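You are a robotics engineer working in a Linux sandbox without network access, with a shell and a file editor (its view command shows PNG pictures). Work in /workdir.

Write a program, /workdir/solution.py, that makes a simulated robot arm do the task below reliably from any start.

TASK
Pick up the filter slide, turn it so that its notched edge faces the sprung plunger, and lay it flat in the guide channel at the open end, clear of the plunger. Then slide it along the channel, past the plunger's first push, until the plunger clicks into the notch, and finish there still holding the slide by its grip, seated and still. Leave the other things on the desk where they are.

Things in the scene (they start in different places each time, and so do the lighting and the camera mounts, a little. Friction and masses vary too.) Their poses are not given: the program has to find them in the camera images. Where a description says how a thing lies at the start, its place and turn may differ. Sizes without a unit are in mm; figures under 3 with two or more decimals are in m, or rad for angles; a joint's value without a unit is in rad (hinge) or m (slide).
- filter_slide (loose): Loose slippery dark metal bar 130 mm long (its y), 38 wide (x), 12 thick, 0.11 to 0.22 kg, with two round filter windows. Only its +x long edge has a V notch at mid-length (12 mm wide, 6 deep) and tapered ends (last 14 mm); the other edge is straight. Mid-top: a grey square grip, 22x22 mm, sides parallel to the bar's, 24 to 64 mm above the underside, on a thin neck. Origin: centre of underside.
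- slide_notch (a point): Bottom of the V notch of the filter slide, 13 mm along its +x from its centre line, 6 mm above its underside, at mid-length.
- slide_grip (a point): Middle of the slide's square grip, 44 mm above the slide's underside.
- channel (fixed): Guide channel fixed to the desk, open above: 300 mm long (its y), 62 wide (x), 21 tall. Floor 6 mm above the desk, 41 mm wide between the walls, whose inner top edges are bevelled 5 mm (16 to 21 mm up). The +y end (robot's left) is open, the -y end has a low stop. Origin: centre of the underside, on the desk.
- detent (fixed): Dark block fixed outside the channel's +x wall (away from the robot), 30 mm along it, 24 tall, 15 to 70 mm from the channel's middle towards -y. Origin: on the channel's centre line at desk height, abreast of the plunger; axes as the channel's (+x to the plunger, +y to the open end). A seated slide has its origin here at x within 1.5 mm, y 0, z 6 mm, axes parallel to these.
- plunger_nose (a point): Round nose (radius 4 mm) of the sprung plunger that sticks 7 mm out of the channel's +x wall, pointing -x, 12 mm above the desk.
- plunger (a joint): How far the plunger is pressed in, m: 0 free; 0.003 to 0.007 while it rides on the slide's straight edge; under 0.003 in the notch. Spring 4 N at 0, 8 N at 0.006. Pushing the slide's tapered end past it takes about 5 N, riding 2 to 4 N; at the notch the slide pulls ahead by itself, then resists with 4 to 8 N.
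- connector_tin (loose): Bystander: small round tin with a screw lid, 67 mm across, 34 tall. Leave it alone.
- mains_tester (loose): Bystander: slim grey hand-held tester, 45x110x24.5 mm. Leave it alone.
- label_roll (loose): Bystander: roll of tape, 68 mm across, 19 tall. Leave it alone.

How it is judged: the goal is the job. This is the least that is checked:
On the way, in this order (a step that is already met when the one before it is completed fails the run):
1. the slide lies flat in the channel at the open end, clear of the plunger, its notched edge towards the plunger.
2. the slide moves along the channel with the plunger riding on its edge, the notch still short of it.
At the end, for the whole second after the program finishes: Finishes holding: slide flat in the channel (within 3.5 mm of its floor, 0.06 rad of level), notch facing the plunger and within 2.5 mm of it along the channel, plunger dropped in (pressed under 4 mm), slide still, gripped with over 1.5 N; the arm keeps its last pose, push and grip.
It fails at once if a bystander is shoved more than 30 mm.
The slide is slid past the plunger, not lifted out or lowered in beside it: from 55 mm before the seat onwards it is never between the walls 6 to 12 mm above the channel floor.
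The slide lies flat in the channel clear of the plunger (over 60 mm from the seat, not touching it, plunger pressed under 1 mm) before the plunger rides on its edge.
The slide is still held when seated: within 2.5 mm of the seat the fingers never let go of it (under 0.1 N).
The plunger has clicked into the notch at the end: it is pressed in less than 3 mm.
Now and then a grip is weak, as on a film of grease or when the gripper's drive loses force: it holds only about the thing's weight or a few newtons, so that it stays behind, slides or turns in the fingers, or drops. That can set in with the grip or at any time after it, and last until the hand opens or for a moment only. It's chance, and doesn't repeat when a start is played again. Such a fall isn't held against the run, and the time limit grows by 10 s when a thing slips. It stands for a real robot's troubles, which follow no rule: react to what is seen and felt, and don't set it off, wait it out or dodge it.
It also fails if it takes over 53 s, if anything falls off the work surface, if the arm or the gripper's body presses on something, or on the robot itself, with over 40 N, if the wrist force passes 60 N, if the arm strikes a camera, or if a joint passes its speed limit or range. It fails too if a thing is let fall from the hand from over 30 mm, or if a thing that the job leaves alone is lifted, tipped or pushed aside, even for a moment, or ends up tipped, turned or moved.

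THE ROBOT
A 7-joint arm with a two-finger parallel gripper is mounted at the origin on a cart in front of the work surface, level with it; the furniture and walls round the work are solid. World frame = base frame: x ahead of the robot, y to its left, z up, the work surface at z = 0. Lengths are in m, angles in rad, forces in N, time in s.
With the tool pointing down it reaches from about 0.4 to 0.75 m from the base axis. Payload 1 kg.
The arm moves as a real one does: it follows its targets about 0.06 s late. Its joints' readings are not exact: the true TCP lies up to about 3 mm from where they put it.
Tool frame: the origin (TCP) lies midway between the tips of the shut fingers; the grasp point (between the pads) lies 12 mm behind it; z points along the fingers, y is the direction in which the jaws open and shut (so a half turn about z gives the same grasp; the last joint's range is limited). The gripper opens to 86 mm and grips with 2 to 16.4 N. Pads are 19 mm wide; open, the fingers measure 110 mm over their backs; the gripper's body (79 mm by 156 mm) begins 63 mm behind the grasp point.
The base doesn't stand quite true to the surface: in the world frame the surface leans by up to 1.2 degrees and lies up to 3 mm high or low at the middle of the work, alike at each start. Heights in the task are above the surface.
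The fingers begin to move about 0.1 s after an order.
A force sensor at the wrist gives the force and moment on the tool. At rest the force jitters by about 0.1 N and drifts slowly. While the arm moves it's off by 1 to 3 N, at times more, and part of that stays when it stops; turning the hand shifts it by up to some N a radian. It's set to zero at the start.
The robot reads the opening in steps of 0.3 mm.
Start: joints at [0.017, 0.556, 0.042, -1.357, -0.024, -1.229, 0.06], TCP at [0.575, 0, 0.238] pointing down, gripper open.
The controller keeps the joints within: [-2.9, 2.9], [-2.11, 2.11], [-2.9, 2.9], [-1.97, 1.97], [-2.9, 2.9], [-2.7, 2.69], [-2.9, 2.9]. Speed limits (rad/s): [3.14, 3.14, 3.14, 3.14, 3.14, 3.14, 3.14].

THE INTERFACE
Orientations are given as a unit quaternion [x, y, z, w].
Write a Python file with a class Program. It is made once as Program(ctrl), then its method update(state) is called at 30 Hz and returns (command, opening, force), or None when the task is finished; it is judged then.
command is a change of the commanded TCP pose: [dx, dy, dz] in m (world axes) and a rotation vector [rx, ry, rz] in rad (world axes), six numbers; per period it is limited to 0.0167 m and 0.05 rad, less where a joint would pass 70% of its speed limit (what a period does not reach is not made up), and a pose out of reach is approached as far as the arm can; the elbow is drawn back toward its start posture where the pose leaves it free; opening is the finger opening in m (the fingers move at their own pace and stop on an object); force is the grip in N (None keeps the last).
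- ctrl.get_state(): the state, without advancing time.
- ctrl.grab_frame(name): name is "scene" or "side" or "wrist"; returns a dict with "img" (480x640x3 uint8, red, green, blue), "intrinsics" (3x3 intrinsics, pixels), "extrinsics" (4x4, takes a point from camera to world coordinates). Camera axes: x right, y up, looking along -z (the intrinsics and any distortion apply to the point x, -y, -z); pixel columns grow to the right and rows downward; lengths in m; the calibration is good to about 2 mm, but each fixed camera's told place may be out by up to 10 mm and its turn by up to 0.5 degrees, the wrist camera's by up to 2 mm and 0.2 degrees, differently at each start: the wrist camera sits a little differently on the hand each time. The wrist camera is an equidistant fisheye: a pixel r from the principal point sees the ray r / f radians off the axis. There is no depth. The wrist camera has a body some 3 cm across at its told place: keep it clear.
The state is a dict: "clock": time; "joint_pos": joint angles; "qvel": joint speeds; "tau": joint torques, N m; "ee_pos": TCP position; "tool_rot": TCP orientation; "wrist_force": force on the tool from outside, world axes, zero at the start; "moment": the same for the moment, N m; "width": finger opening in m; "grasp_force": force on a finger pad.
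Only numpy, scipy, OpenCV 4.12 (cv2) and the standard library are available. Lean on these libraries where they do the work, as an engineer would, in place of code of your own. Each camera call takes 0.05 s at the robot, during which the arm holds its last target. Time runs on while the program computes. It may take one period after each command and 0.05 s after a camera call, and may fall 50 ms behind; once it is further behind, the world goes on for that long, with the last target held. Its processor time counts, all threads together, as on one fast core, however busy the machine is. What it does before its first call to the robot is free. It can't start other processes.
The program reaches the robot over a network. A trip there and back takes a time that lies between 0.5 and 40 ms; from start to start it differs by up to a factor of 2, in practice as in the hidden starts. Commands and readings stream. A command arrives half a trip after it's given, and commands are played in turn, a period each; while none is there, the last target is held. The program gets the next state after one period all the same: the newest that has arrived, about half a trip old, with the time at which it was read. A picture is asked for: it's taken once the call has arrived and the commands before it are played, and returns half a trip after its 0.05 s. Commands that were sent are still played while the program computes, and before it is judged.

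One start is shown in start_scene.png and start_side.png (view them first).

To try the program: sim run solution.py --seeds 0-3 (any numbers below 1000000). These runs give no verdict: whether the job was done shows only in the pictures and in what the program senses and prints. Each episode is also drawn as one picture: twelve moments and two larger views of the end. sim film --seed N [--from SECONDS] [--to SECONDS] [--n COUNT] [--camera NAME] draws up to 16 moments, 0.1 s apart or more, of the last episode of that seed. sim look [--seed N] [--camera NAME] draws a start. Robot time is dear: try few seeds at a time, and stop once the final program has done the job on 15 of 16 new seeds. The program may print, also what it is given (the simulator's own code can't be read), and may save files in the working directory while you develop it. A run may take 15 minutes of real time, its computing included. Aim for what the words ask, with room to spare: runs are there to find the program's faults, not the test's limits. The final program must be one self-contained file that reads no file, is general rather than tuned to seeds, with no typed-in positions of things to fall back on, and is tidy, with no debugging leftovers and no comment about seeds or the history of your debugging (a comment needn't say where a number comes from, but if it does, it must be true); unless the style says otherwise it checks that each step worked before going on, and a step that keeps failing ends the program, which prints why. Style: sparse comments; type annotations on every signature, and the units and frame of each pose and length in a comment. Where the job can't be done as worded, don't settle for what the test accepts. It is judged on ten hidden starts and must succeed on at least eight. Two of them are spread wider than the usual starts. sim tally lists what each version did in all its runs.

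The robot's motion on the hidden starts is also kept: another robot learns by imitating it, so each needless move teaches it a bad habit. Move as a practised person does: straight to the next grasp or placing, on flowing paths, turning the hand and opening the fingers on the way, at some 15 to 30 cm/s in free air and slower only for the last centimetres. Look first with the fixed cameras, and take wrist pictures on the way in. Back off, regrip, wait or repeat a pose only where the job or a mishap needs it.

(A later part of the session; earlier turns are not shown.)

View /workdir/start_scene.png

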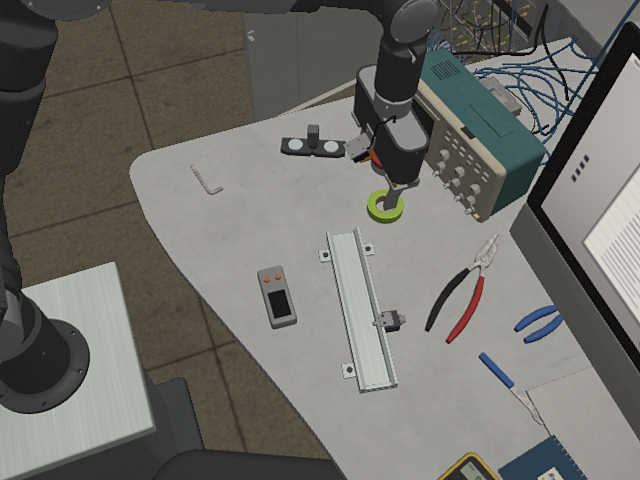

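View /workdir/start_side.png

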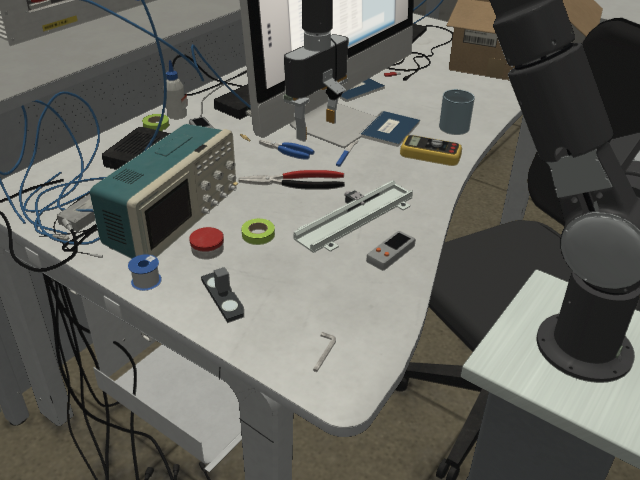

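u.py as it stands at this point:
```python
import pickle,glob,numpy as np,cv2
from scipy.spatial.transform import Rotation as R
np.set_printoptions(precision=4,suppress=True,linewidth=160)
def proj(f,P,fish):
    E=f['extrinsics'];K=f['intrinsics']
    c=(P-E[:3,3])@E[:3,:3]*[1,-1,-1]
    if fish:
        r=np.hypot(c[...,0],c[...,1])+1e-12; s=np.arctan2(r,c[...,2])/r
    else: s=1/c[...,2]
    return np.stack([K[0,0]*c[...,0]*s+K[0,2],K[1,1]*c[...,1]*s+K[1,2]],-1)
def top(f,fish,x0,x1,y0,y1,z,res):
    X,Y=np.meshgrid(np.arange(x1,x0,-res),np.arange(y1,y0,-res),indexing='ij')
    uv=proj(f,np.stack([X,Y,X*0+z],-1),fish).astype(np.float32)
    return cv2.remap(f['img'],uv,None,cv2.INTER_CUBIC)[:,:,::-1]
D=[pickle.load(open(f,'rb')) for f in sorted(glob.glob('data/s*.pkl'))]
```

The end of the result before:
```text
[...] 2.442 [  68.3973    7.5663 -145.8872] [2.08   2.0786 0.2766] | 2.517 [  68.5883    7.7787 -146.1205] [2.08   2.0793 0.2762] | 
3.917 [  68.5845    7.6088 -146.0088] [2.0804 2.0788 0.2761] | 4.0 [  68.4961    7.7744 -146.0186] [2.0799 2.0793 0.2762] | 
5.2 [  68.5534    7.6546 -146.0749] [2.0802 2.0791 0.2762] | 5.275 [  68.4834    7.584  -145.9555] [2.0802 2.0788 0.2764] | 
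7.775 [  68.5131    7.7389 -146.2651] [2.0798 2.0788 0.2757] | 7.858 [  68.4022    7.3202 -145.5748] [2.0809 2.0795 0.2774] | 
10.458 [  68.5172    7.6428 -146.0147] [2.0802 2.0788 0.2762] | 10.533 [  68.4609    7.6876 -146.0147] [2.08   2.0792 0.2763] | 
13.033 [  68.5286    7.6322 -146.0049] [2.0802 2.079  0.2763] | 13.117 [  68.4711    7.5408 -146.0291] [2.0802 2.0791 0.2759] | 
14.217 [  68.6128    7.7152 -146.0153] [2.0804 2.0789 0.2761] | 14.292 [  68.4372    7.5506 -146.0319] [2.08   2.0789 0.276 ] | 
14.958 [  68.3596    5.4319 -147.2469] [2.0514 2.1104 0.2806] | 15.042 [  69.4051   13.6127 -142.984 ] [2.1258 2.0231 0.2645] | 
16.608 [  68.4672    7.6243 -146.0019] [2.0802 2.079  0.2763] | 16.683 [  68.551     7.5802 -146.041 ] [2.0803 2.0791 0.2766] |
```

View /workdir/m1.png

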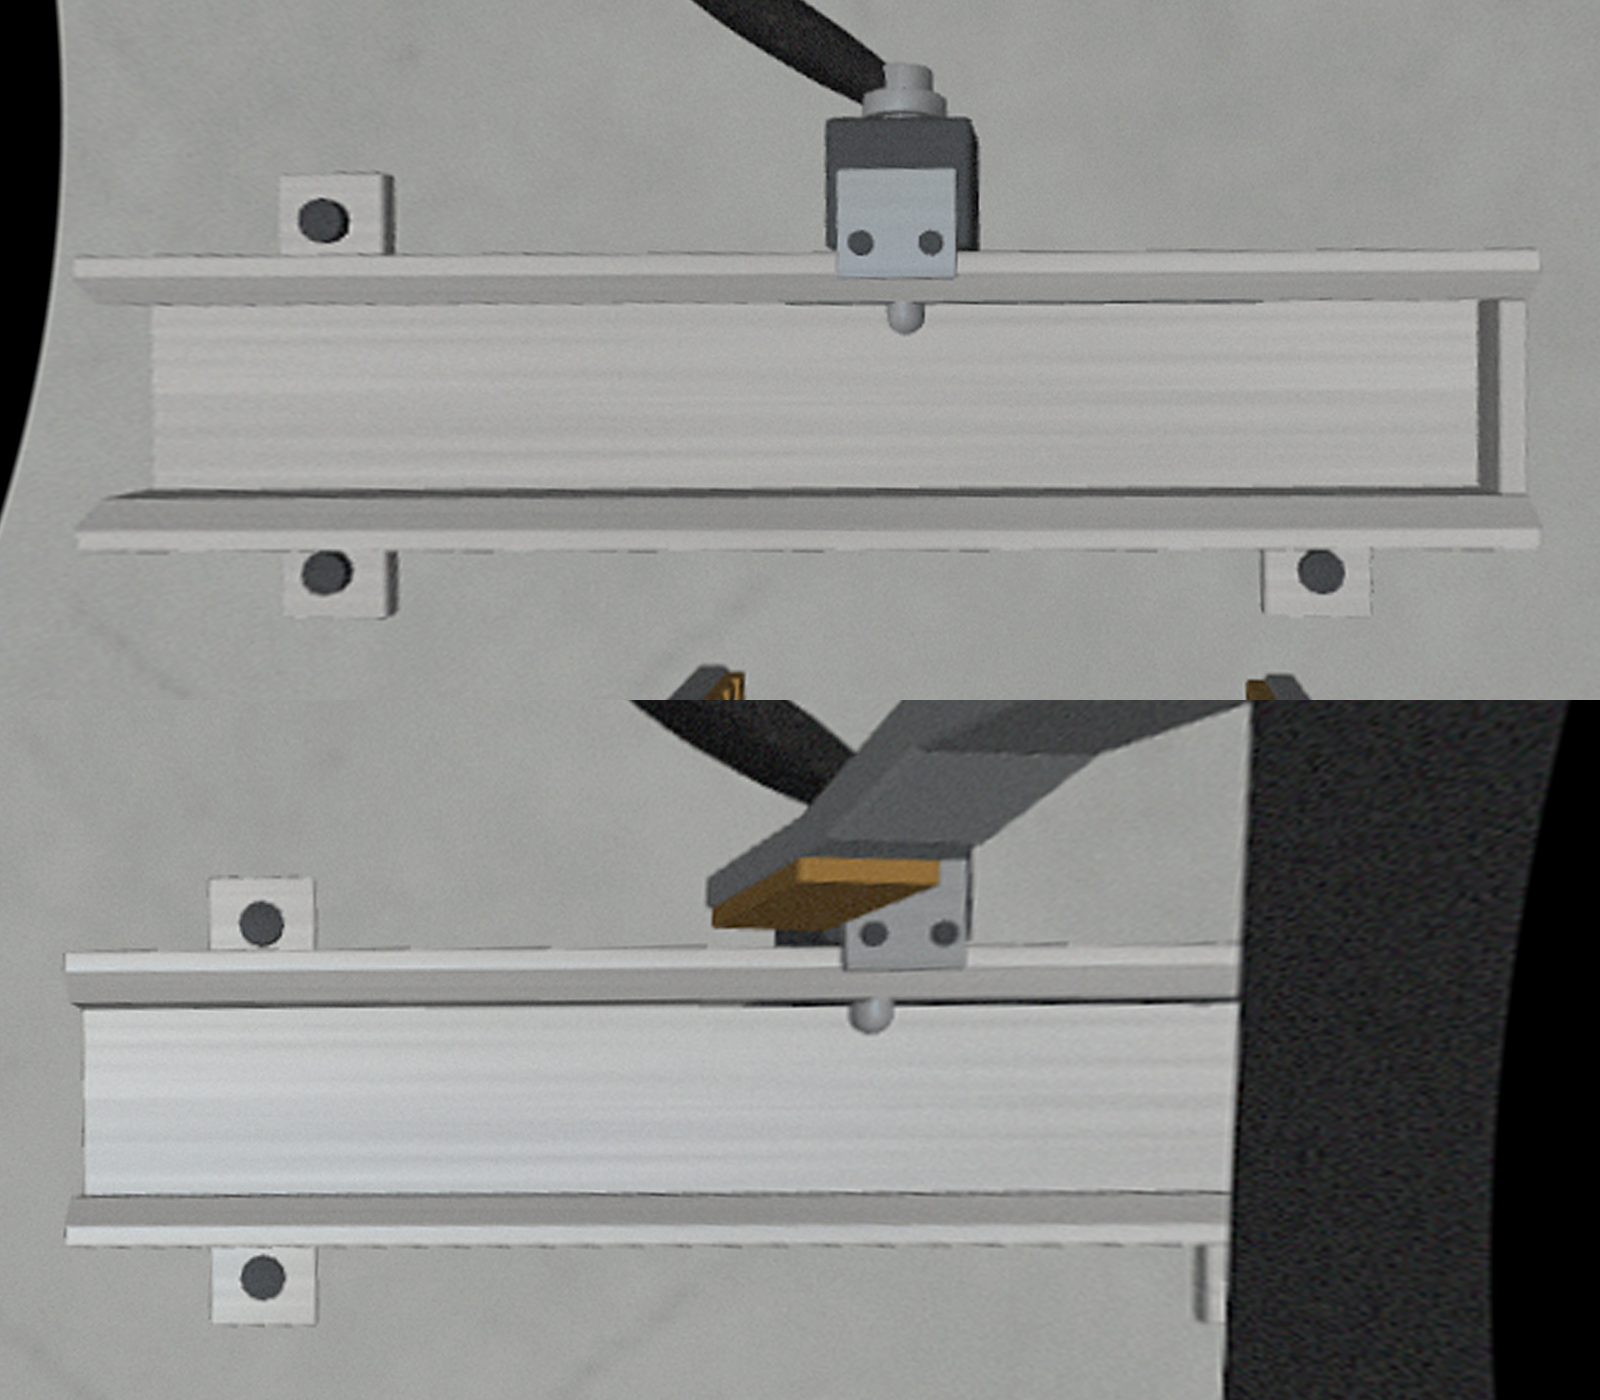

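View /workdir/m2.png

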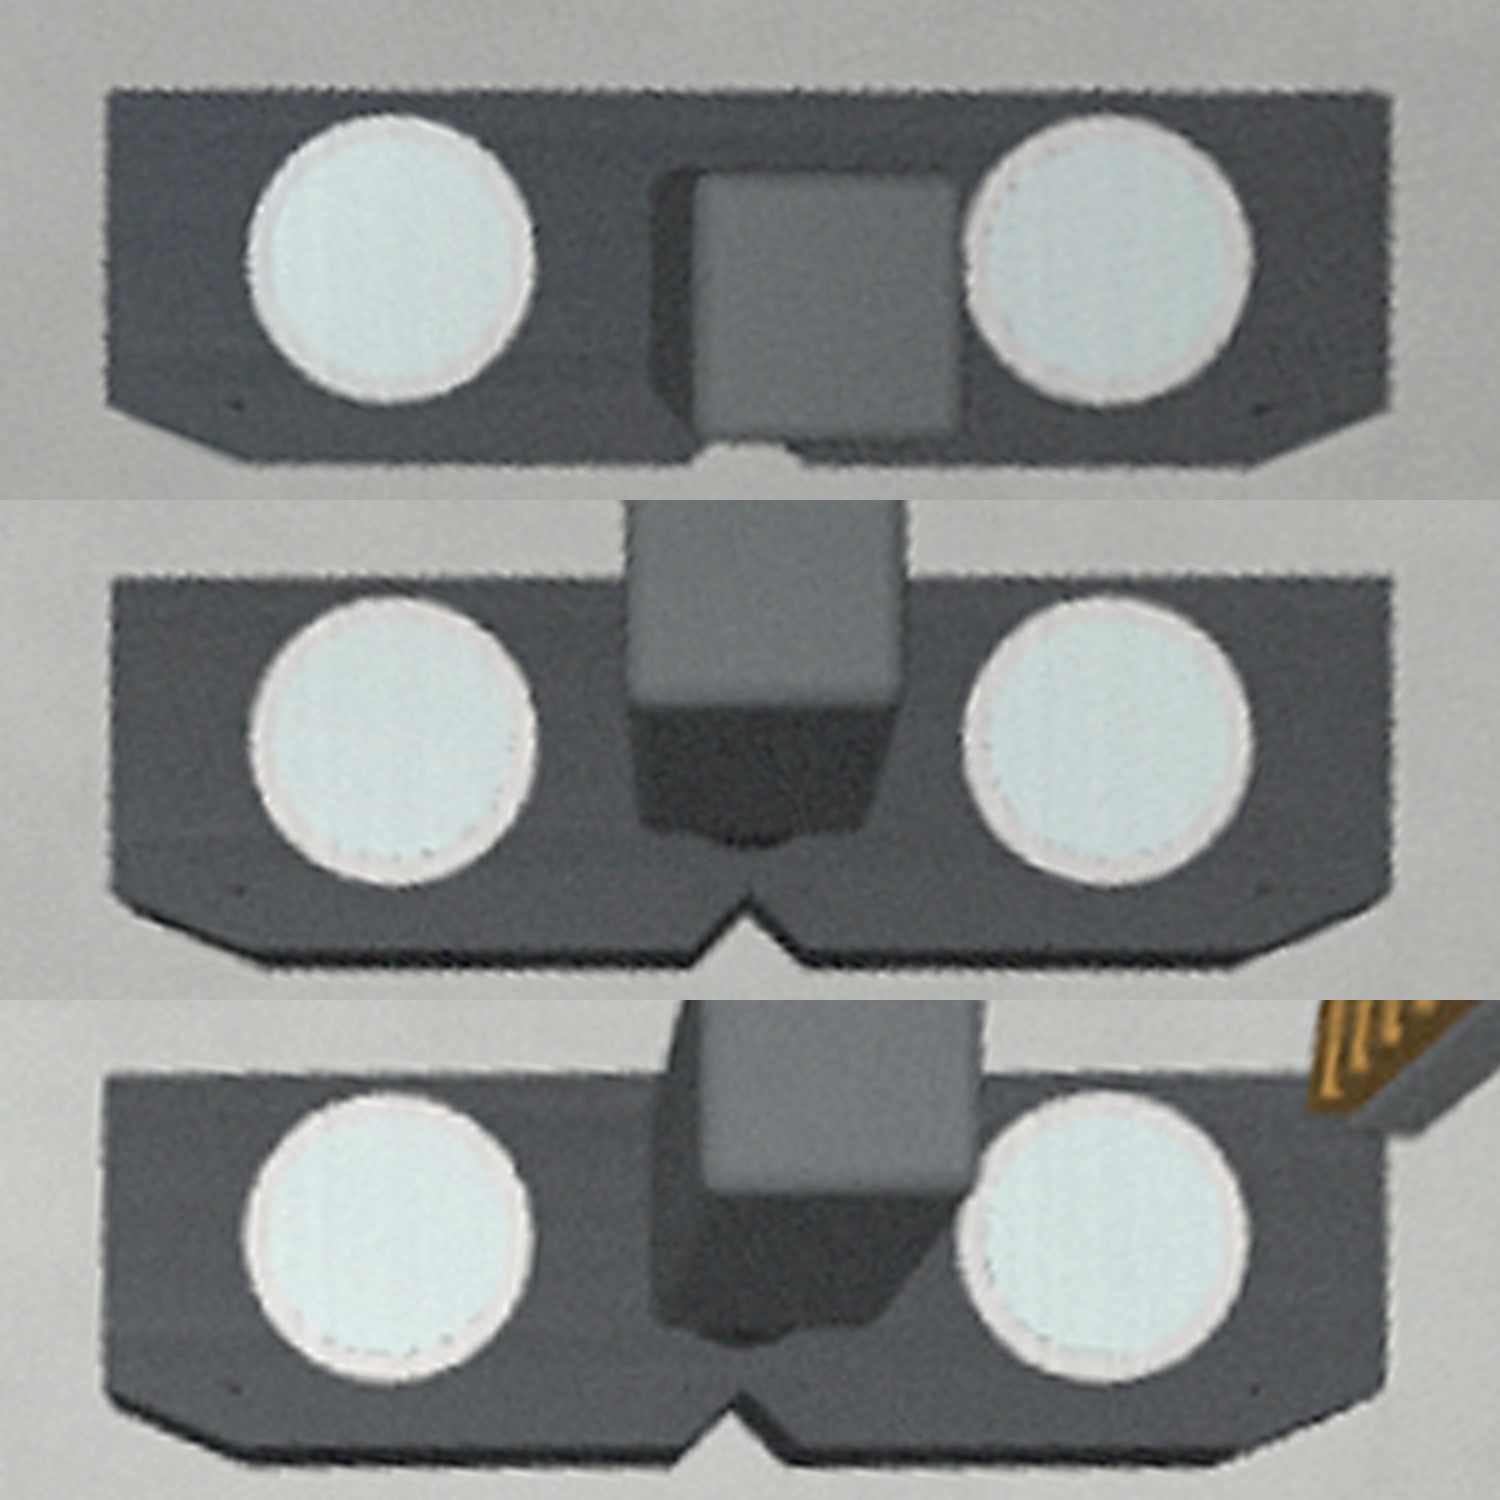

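```bash
cd /workdir; cat > vision.py <<'E'
"""Lay the filter slide in the guide channel and slide it until the plunger clicks into its notch.

Lengths are in m, angles in rad, forces in N and times in s, unless a comment says otherwise.
A pose is a 4x4 matrix; its comment names the frame it is given in.
"""
from collections.abc import Callable, Generator, Sequence
from dataclasses import dataclass
from typing import Any

import cv2
import numpy as np
from scipy.spatial.transform import Rotation

Array = np.ndarray
Steps = Generator[None, None, Any]
MM = 1e-3

# Slide, mm in the slide frame.
OUTLINE = np.array([(-19, -65), (13, -65), (19, -51), (19, -6), (13, 0), (19, 6), (19, 51), (13, 65), (-19, 65)])
WINDOWS, WINDOW_RADIUS = ((-2.5, 36), (-2.5, -36)), 14.5
SLIDE_SOLIDS = np.array([[(-12, -12, 20), (12, 12, 65)], [(-17, -63, 1), (12, 63, 11)]])  # box corners

# Channel, mm in the channel frame; the detent's parts in the detent frame.
BOLTS = np.array([(39, 110), (-39, 110), (-39, -110)])
WALLS = np.array([[(22, -150, 0), (31, 150, 20)], [(-31, -150, 0), (-22, 150, 20)]])  # box corners
SCREWS = ((32.3, 7), (32.3, -7))
DETENT_RANGE = (-78, -7)

WORKSPACE = ((0.25, 0.85), (-0.50, 0.55))  # x and y ranges that are searched, m, world


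def pose(xyz: Sequence[float] = (0, 0, 0), rotvec: Sequence[float] = (0, 0, 0)) -> Array:
    """Pose from a shift (m) and a rotation vector (rad), in the frame they are given in."""
    out = np.eye(4)
    out[:3, :3] = cv2.Rodrigues(np.array(rotvec, float))[0]
    out[:3, 3] = xyz
    return out


def apply(frame: Array, points: Array) -> Array:
    """Points (m) given in `frame`, expressed in the frame that `frame` is given in."""
    return points @ frame[:3, :3].T + frame[:3, 3]


def between(a: Array, b: Array) -> Array:
    """Pose b as seen from pose a: shift (m) and rotation vector (rad) in a's frame."""
    rel = np.linalg.inv(a) @ b
    return np.r_[rel[:3, 3], Rotation.from_matrix(rel[:3, :3]).as_rotvec()]


def heading(frame: Array) -> float:
    """Turn (rad) of a pose's x axis about the z axis of the frame it is given in."""
    return float(np.arctan2(frame[1, 0], frame[0, 0]))


HALF_TURN = pose(rotvec=(0, 0, np.pi))


# An edge sample is a row, in the thing's frame: x, y (m), the bottom and top z (m) of the upright face it lies on,
# the unit normal x, y that points from dark to bright, and 1 if that polarity can be relied on.
def line_edges(a: Sequence[float], b: Sequence[float], z: tuple[float, float], step: float, polar: int = 1) -> Array:
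    """Samples from a to b, bright on the right; all arguments in mm in the thing's frame."""
    span = np.subtract(b, a)
    length = np.linalg.norm(span)
    count = max(2, round(length / step))
    xy = a + np.outer(np.linspace(2, length - 2, count), span / length)
    return np.array([(*p * MM, z[0] * MM, z[1] * MM, span[1] / length, -span[0] / length, polar) for p in xy])


def disc_edges(centre: Sequence[float], radius: float, z: tuple[float, float], count: int, dark: bool) -> Array:
    """Samples round a dark or bright disc; lengths in mm in the thing's frame."""
    turn = np.linspace(0, 2 * np.pi, count, endpoint=False)
    return np.array([(*(centre + radius * n) * MM, z[0] * MM, z[1] * MM, *(n if dark else -n), 1)
                     for n in np.c_[np.cos(turn), np.sin(turn)]])


def slide_edges(bottom: float) -> Array:
    """The slide's outline down to `bottom` (mm above its underside), and its windows."""
    sides = [line_edges(a, b, (bottom, 12), 4 if a[0] != b[0] else 5)
             for a, b in zip(OUTLINE, np.roll(OUTLINE, -1, axis=0))]
    return np.vstack(sides + [disc_edges(c, WINDOW_RADIUS, (12.4, 12.4), 24, False) for c in WINDOWS])


SLIDE_EDGES = slide_edges(0)
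BOLT_EDGES = np.vstack([disc_edges(c, 5, (4.5, 6.5), 16, True) for c in BOLTS])
CHANNEL_EDGES = np.vstack([BOLT_EDGES] + [line_edges((x, -145), (x, 145), (21, 21), 8, 0) for x in (-26, 26)])
DETENT_EDGES = np.vstack([disc_edges(c, 2.6, (25, 25.3), 10, True) for c in SCREWS] + [
    line_edges((33, -15), (55, -15), (0, 24), 4), line_edges((55, 15), (33, 15), (0, 24), 4),
    line_edges((47, 12), (47, -12), (25, 25), 4)])


def hand_solids(width: float) -> Array:
    """Boxes round the fingers and the gripper's body, mm in the tool frame, for an opening in m."""
    half = width / MM / 2
    finger = np.array([[(-11, half - 1, -32), (11, half + 11, 1)], [(-12, half + 2, -75), (12, half + 26, -28)]])
    other = np.sort(finger * (1, -1, 1), axis=1)
    return np.vstack([finger, other, [[(-41, -80, -140), (41, 80, -72)]]])


Solids = Sequence[tuple[Array, Array]]  # pairs of a pose (world) and box corners (mm, in that pose's frame)


class View:
    """One picture with its calibration, and the solids known to stand in its way."""

    def __init__(self, frame: dict[str, Array], fisheye: bool, solids: Solids = ()) -> None:
        grey = cv2.cvtColor(frame["img"], cv2.COLOR_RGB2GRAY).astype(np.float32)
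        self.grey = cv2.GaussianBlur(grey, (0, 0), 0.7)
        self.intrinsics = np.asarray(frame["intrinsics"])
        self.camera = np.asarray(frame["extrinsics"])  # pose, world
        self.fisheye = fisheye
        self.solids = list(solids)

    def project(self, points: Array) -> Array:
        """Pixels of points (m, world)."""
        ray = (points - self.camera[:3, 3]) @ self.camera[:3, :3] * (1, -1, -1)
        if self.fisheye:
            radius = np.hypot(ray[..., :1], ray[..., 1:2]) + 1e-12
            scale = np.arctan2(radius, ray[..., 2:]) / radius
        else:
            scale = 1 / np.maximum(ray[..., 2:], 1e-3)
        return ray[..., :2] * scale * self.intrinsics.diagonal()[:2] + self.intrinsics[:2, 2]

    def sample(self, pixels: Array) -> Array:
        return cv2.remap(self.grey, pixels.astype(np.float32), None, cv2.INTER_LINEAR, borderMode=cv2.BORDER_REPLICATE)

    def sees(self, points: Array, solids: Solids) -> Array:
        """Which points (m, world) are in the picture and not behind a solid."""
        pixels = self.project(points)
        seen = np.all((pixels > 4) & (pixels < np.array(self.grey.shape[::-1]) - 5), axis=1)
        for frame, boxes in (*self.solids, *solids):
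            inverse = np.linalg.inv(frame)
            eye = apply(inverse, self.camera[:3, 3])
            ray = apply(inverse, points) - eye + 1e-12
            cuts = (boxes[:, :, None] * MM - eye) / ray
            enter, leave = cuts.min(axis=1).max(axis=2), cuts.max(axis=1).min(axis=2)
            seen &= ~np.any((enter < leave) & (enter < 1) & (leave > 0), axis=0)
        return seen

    def plan(self, corner: Array, shape: tuple[int, int], cell: float) -> Array:
        """The level plane through `corner` (m, world) as an image: rows along x, columns along y, `cell` m apart."""
        rows, columns = np.indices(shape, dtype=np.float32)
        return self.sample(self.project(corner + cell * np.dstack([rows, columns, 0 * rows])))

    def edges(self, model: Array, at: Array, own: Array, others: Solids) -> tuple[Array, Array, Array, Array]:
        """The samples in sight of a thing at pose `at` (world): points (m, its frame), pixels, normals, polarity."""
        eye = apply(np.linalg.inv(at), self.camera[:3, 3])
        facing = np.sum((eye[:2] - model[:, :2]) * model[:, 4:6], axis=1) > 0
        points = np.c_[model[:, :2], np.where(facing, model[:, 2], model[:, 3])]
        seen = self.sees(apply(at, points), [(at, own), *others])
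        points, model = points[seen], model[seen]
        tangent = np.c_[-model[:, 5], model[:, 4], 0 * model[:, 4]]
        pixels = self.project(apply(at, points))
        along = self.project(apply(at, points + 1e-4 * tangent)) - pixels
        normals = np.c_[-along[:, 1], along[:, 0]] / np.linalg.norm(along, axis=1, keepdims=True)
        return points, pixels, normals, model[:, 6] > 0

    def contrast(self, pixels: Array, normals: Array, polar: Array, offsets: Array) -> Array:
        """Relative step in brightness across each edge sample, at offsets (pixels) along its normal."""
        line = pixels[:, None] + offsets[:, None] * normals[:, None]
        bright, dark = self.sample(line + normals[:, None]), self.sample(line - normals[:, None])
        step = (bright - dark) / (np.median(bright) + 1)
        return np.where(polar[:, None], step, 3 * np.abs(step))


@dataclass
class Fit:
    at: Array  # pose, world
    hits: float  # edge samples that lie on an edge of the picture
    seen: int  # edge samples in sight

    @property
    def share(self) -> float:
        return self.hits / max(self.seen, 30)


def fit(view: View, model: Array, own: Array, guess: Array, spread: Sequence[float], reaches: Sequence[float],
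        others: Solids = ()) -> Fit:
    """Fit a thing's edges to a picture, searching `reaches` pixels to each side in turn.

    guess: pose, world. spread: its uncertainty along (m) and about (rad) the thing's own axes.
    """
    at, hits, seen = guess, 0.0, 0
    prior = np.diag(0.8 / np.asarray(spread))
    for reach in reaches:
        points, pixels, normals, polar = view.edges(model, at, own, others)
        seen = len(points)
        if seen < 8:
            return Fit(guess, 0.0, seen)
        offsets = np.arange(-reach - 0.5, reach + 0.6, 0.5)
        steps = view.contrast(pixels, normals, polar, offsets)
        peak = (steps[:, 1:-1] >= steps[:, :-2]) & (steps[:, 1:-1] > steps[:, 2:])
        best = 1 + np.argmax(peak * steps[:, 1:-1] * np.exp(-(offsets[1:-1] / reach) ** 2), axis=1)
        before, top, after = (steps[np.arange(seen), best + i] for i in (-1, 0, 1))
        found = (top > 0.08) & (top >= before) & (top > after)
        miss = offsets[best] + found * 0.25 * (after - before) / np.maximum(2 * top - before - after, 1e-6)

        motions = np.array([np.broadcast_to(a, points.shape) for a in np.eye(3)]
                           + [np.cross(a, points) for a in np.eye(3)])
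        jacobian = np.sum((view.project(apply(at, points + 1e-5 * motions)) - pixels) * normals, axis=2).T / 1e-5
        pull = prior @ between(at, guess)
        change = np.zeros(6)
        for scale in (reach, reach / 2, reach / 4):
            weight = found / np.hypot(1, (miss - jacobian @ change) / scale)
            change = np.linalg.lstsq(np.vstack([jacobian * weight[:, None], prior]), np.r_[miss * weight, pull])[0]
        at = at @ pose(change[:3], change[3:])
        hits = float(np.sum(found * np.exp(-((miss - jacobian @ change) / 0.9) ** 2)))
    return Fit(at, hits, seen)


def workspace_grid(z: float, cell: float) -> tuple[Array, tuple[int, int]]:
    """Corner (m, world) and shape of a grid of `cell` m over the workspace at height z (m, world)."""
    (x0, x1), (y0, y1) = WORKSPACE
    return np.array([x0, y0, z]), (round((x1 - x0) / cell), round((y1 - y0) / cell))


def slide_templates(cell: float) -> list[tuple[float, Array]]:
    """Headings (rad, world) with kernels of `cell` m that answer to a dark bar with two bright windows."""
    half = round(0.078 / cell)
    grid = (np.indices((2 * half + 1,) * 2).transpose(1, 2, 0) - half) * cell / MM
    templates = []
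    for turn in np.arange(0, np.pi, np.pi / 16):
        x, y = np.abs(grid @ pose(rotvec=(0, 0, turn))[:2, :2]).transpose(2, 0, 1)
        to_window = np.hypot(x, y - WINDOWS[0][1])
        outside = np.maximum(x - 19, y - 65)
        bar, windows, round_it = (outside < 0) & (to_window > 15), to_window < 11, (outside > 4) & (outside < 12)
        kernel = bar / bar.sum() - 0.5 * windows / windows.sum() - 0.5 * round_it / round_it.sum()
        templates.append((turn, kernel.astype(np.float32)))
    return templates


SLIDE_CELL = 0.004  # m
SLIDE_TEMPLATES = slide_templates(SLIDE_CELL)
ON_DESK = (0.02, 0.02, 0.004, 0.015, 0.015, 0.3)  # spreads of a fit: m along, rad about the thing's axes


def slide_guesses(view: View, count: int) -> list[Array]:
    """The likeliest poses (world) of the slide in a picture, each up to a half turn."""
    corner, shape = workspace_grid(0.014, SLIDE_CELL)
    plan = view.plan(corner, shape, SLIDE_CELL)
    dark = np.clip((0.85 - plan / np.percentile(plan, 75)) / 0.3, 0, 1).astype(np.float32)
    scores = np.array([cv2.filter2D(dark, -1, kernel) for _, kernel in SLIDE_TEMPLATES])
    guesses = []
    for _ in range(count):
        k, row, column = np.unravel_index(scores.argmax(), scores.shape)
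        if scores[k, row, column] < 0.3:
            break
        guesses.append(pose(corner + (row * SLIDE_CELL, column * SLIDE_CELL, -0.012), (0, 0, SLIDE_TEMPLATES[k][0])))
        scores[:, max(row - 10, 0):row + 11, max(column - 10, 0):column + 11] = 0
    return guesses


def fit_both_ways(view: View, guess: Array, spread: Sequence[float], reach: float, others: Solids = ()) -> list[Fit]:
    """Fits of the slide with its notch as in `guess` (pose, world) and on the other side."""
    rough = fit(view, SLIDE_EDGES, SLIDE_SOLIDS, guess, spread, (reach, reach * 0.6, 3), others)
    return [fit(view, SLIDE_EDGES, SLIDE_SOLIDS, at, spread, (4, 2, 2), others)
            for at in (rough.at, rough.at @ HALF_TURN)]


def find_slide(views: Sequence[View]) -> Array | None:
    """Pose (world) of the slide; the pictures that agree on its place vote on the notch's side."""
    pairs = []
    for view in views:
        for guess in slide_guesses(view, 2):
            pair = fit_both_ways(view, guess, ON_DESK, 6)
            if max(f.share for f in pair) > 0.55:
                pairs.append(pair)
                break
    if not pairs:
        return None
    lead = max((f for pair in pairs for f in pair), key=lambda f: f.hits).at
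    pairs = [sorted(pair, key=lambda f: -f.at[:3, 0] @ lead[:3, 0]) for pair in pairs
             if np.linalg.norm(pair[0].at[:3, 3] - lead[:3, 3]) < 0.05]
    slide = lead.copy() if sum(a.hits - b.hits for a, b in pairs) >= 0 else lead @ HALF_TURN
    slide[:3, 3] = np.mean([pair[0].at[:3, 3] for pair in pairs], axis=0)
    return slide


def bolt_map(view: View, corner: Array, shape: tuple[int, int], cell: float) -> Array:
    """How much each cell of a level grid (corner in m, world; cell in m) looks like a dark spot on bright ground."""
    plan = view.plan(corner, shape, cell)
    closed = cv2.morphologyEx(plan, cv2.MORPH_CLOSE, cv2.getStructuringElement(cv2.MORPH_ELLIPSE, (7, 7)))
    ring = np.zeros((11, 11), np.uint8)
    cv2.circle(ring, (5, 5), 5, 1)
    around = np.minimum(closed, 1.25 * cv2.erode(plan, ring))
    return np.clip((around - cv2.blur(plan, (2, 2))) / np.percentile(plan, 75), 0, 0.4)


def search_bolts(spots: Array, cell: float, turns: Array) -> tuple[Array, float]:
    """The grid cell (row, column) and heading (rad, world) at which the channel's bolts fit a bolt map best."""
    pad = round(0.12 / cell) + 1
    padded, (rows, columns) = np.pad(spots, pad), spots.shape
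    best = (-1.0, np.zeros(2), 0.0)
    for turn in turns:
        shifts = pad + np.rint(BOLTS * MM / cell @ pose(rotvec=(0, 0, turn))[:2, :2].T).astype(int)
        _, score, _, (column, row) = cv2.minMaxLoc(sum(padded[r:r + rows, c:c + columns] for r, c in shifts))
        if score > best[0]:
            best = (score, np.array([row, column]), turn)
    return best[1:]


def find_channel(views: Sequence[View]) -> tuple[Array, float] | None:
    """Pose (world) of the channel, and the detent's y (m, channel frame). The first view is the best calibrated."""
    cell = 0.002  # m
    corner, shape = workspace_grid(0.007, cell)
    maps = [bolt_map(view, corner, shape, cell) for view in views]
    agreed = sum(cv2.dilate(spots, np.ones((size, size))) for spots, size in zip(maps, (5, 13, 13)))
    centre, turn = search_bolts(agreed, cell, np.arange(-1.3, 1.3, 0.04))

    fits, low = [], np.maximum(centre - 80, 0)
    for view, spots in zip(views[:2], maps):
        near = cv2.blur(spots[low[0]:centre[0] + 80, low[1]:centre[1] + 80], (3, 3))
        place, own_turn = search_bolts(near, cell, turn + np.arange(-0.1, 0.1, 0.01))
        guess = pose(corner + np.r_[(low + place) * cell, -0.006], (0, 0, own_turn))
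        rough = fit(view, BOLT_EDGES, WALLS, guess, ON_DESK, (4, 3))
        if rough.hits > 12 and np.linalg.norm(low + place - centre) * cell < 0.03:
            fits.append((view, fit(view, CHANNEL_EDGES, WALLS, rough.at, ON_DESK, (2, 2)).at))
    if not fits:
        return None
    places = np.arange(*DETENT_RANGE) * MM
    evidence = sum(detent_evidence(view, at, places) for view, at in fits)
    return fits[0][1], float(places[np.argmax(evidence)])


def detent_evidence(view: View, channel: Array, places: Array) -> Array:
    """Contrast along the detent's edges, were it at each of `places` (y, m) on a channel at that pose (world)."""
    model = np.tile(DETENT_EDGES, (len(places), 1))
    model[:, 1] += np.repeat(places, len(DETENT_EDGES))
    points, pixels, normals, polar = view.edges(model, channel, WALLS, ())
    ...
E
python3 - <<'E'
s=open('/workdir/vision.py').read()
i=s.index("def detent_evidence")
s=s[:i]+'''def detent_evidence(view: View, channel: Array, place: float) -> float:
    """Contrast along the detent's edges, were it at y = place (m) on a channel at that pose (world)."""
    _, pixels, normals, polar = view.edges(DETENT_EDGES, channel @ pose((0, place, 0)), WALLS, ())
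    if not len(pixels):
        return 0.0
    return float(np.minimum(view.contrast(pixels, normals, polar, np.zeros(1)), 0.25).sum())
'''
s=s.replace("""places = np.arange(*DETENT_RANGE) * MM
    evidence = sum(detent_evidence(view, at, places) for view, at in fits)
    return fits[0][1], float(places[np.argmax(evidence)])""","""places = np.arange(*DETENT_RANGE, 1.5) * MM
    return fits[0][1], max(places, key=lambda y: sum(detent_evidence(view, at, y) for view, at in fits))""")
open('/workdir/vision.py','w').write(s)
E
cat > tv.py <<'E'
import time,sys,pickle,glob
from vision import *
np.set_printoptions(precision=3,suppress=True,linewidth=170)
cv2.setNumThreads(1)
def tool(s):
    T=np.eye(4);T[:3,:3]=Rotation.from_quat(s['tool_rot']).as_matrix();T[:3,3]=s['ee_pos'];return T
def draw(img,v,items,sc=2):
    im=cv2.resize(cv2.convertScaleAbs(img[:,:,::-1],alpha=1.3),None,fx=sc,fy=sc,interpolation=cv2.INTER_CUBIC)
    for m,own,at,oth in items:
        _,px,n,_=v.edges(m,at,own,oth)
        for p in px: cv2.circle(im,tuple(np.rint(((p+.5)*sc-.5)*16).astype(int)),16,(0,0,255),-1,cv2.LINE_AA,4)
    return im
def six(T): return np.r_[T[:3,3]*1e3,Rotation.from_matrix(T[:3,:3]).as_euler('xyz')]
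if __name__=='__main__':
  ims=[]
  for f in sorted(glob.glob('data/s*.pkl')):
    d=pickle.load(open(f,'rb'))
    V=[View(d['wrist'],True,[(tool(d['state']),hand_solids(.085))]),View(d['scene'],False),View(d['side'],False)]
    t=time.process_time();s=find_slide(V);t1=time.process_time();c,y=find_channel(V);t2=time.process_time()
    print(f,six(s),six(c),round(y,4),round(t1-t,3),round(t2-t1,3))
    for v in V:
        print('    ',[[(round(x.hits),x.seen,round(heading(x.at),2)) for x in fit_both_ways(v,g,ON_DESK,6)] for g in slide_guesses(v,2)])
    ims.append(draw(d['wrist']['img'],V[0],[(SLIDE_EDGES,SLIDE_SOLIDS,s,()),(CHANNEL_EDGES,WALLS,c,()),(DETENT_EDGES,WALLS,c@pose((0,y,0)),())],1.5)[150:570])
  cv2.imwrite('m1.png',np.vstack([np.hstack(ims[i:i+2]) for i in (0,2,4,6)]))
E
python3 tv.py
```

View /workdir/m1.png

```text
data/s0_18231.pkl [544.181 312.226  -0.178  -0.017  -0.011  -3.073] [ 560.427 -132.387    5.113   -0.001    0.007   -0.236] -0.0195 0.796 0.317
     [[(44, 86, 0.08), (80, 87, -3.07)], [(18, 53, 1.7), (19, 54, -1.34)]]
     [[(56, 94, 0.07), (86, 94, -3.07)], [(27, 102, 1.52), (19, 100, -1.54)]]
     [[(63, 101, 0.09), (82, 99, -3.05)], [(31, 107, -0.31), (34, 107, 2.84)]]
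data/s1_3061.pkl [427.367 149.946  -1.727   0.007   0.004   0.487] [ 517.835 -187.155    2.896    0.002    0.008   -0.2  ] -0.03 0.705 0.329
     [[(0, 0, 0.59), (0, 0, -2.55)], [(0, 0, 1.57), (0, 0, -1.57)]]
     [[(97, 101, 0.49), (49, 101, -2.66)], [(19, 98, 1.57), (17, 100, -1.52)]]
     [[(85, 94, 0.5), (58, 93, -2.64)], [(29, 92, 0.47), (26, 93, -2.64)]]
data/s2_8219.pkl [559.597 287.139  -0.352   0.008  -0.021   2.767] [509.04  -71.712  -1.792  -0.004   0.004   0.048] -0.048 0.692 0.222
     [[(94, 97, 2.77), (49, 97, -0.37)], [(18, 53, 1.71), (16, 53, -1.33)]]
     [[(91, 102, 2.78), (64, 104, -0.36)], [(24, 101, 1.61), (20, 102, -1.53)]]
     [[(95, 113, 2.77), (86, 111, -0.37)], [(18, 101, 0.05), (19, 104, 2.95)]]
data/s3_3262.pkl [534.223 274.784  -2.092  -0.002   0.007   1.835] [552.585 -83.217   3.393  -0.002   0.001   0.232] -0.0465 0.697 0.213
     [[(68, 72, 1.84), (29, 74, -1.34)], [(17, 53, 1.68), (17, 53, -1.32)]]
     [[(105, 110, 1.83), (57, 108, -1.3)], [(25, 101, 1.56), (22, 102, -1.54)]]
     [[(93, 109, 1.83), (80, 111, -1.32)], [(34, 106, 1.6), (36, 107, -1.56)]]
data/s4_37018.pkl [563.975 336.216  -2.148  -0.019   0.012  -1.361] [ 579.902 -115.288    1.306   -0.001   -0.001   -0.202] -0.0495 0.686 0.218
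     [[(64, 105, 1.79), (86, 106, -1.35)], [(18, 53, 1.71), (16, 53, -1.34)]]
     [[(83, 110, 1.79), (94, 109, -1.35)], [(16, 101, 1.57), (13, 101, -1.51)]]
     [[(52, 106, 1.78), (99, 106, -1.36)], [(27, 90, 0.17), (24, 89, -2.94)]]
data/s5_1562.pkl [554.304 163.948  -1.037  -0.     -0.021  -2.111] [572.747 -95.145   1.039  -0.006   0.026  -0.102] -0.0495 0.689 0.219
     [[(32, 92, 1.06), (82, 92, -2.1)], [(0, 0, 1.57), (0, 0, -1.57)]]
     [[(78, 113, 1.03), (99, 114, -2.11)], [(18, 100, 1.6), (20, 101, -1.56)]]
     [[(50, 89, 1.03), (85, 91, -2.11)], [(17, 88, 0.86), (22, 90, -2.11)]]
data/s6_73035.pkl [471.537 170.25    1.789  -0.008   0.003   2.227] [ 555.133 -127.557    5.201    0.005   -0.003   -0.057] -0.0345 0.685 0.205
     [[(27, 28, 2.23), (12, 27, -0.97)], [(15, 28, 0.16), (11, 21, -2.97)]]
     [[(99, 101, 2.23), (51, 102, -0.91)], [(20, 101, 1.62), (21, 102, -1.54)]]
     [[(94, 115, 2.21), (92, 114, -0.93)], [(29, 90, 0.27), (28, 88, -2.86)]]
data/s7_43368.pkl [529.849 226.374  -2.03    0.004   0.008   1.741] [ 485.627 -119.298   -0.562   -0.002    0.      -0.143] -0.0225 0.725 0.211
     [[(63, 67, 1.75), (28, 69, -1.43)], [(18, 53, 1.7), (15, 53, -1.36)]]
     [[(106, 110, 1.74), (56, 109, -1.4)], [(21, 63, -0.03), (18, 65, 3.11)]]
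     [[(91, 107, 1.75), (81, 111, -1.4)], [(30, 105, 1.52), (33, 105, -1.65)]]
```

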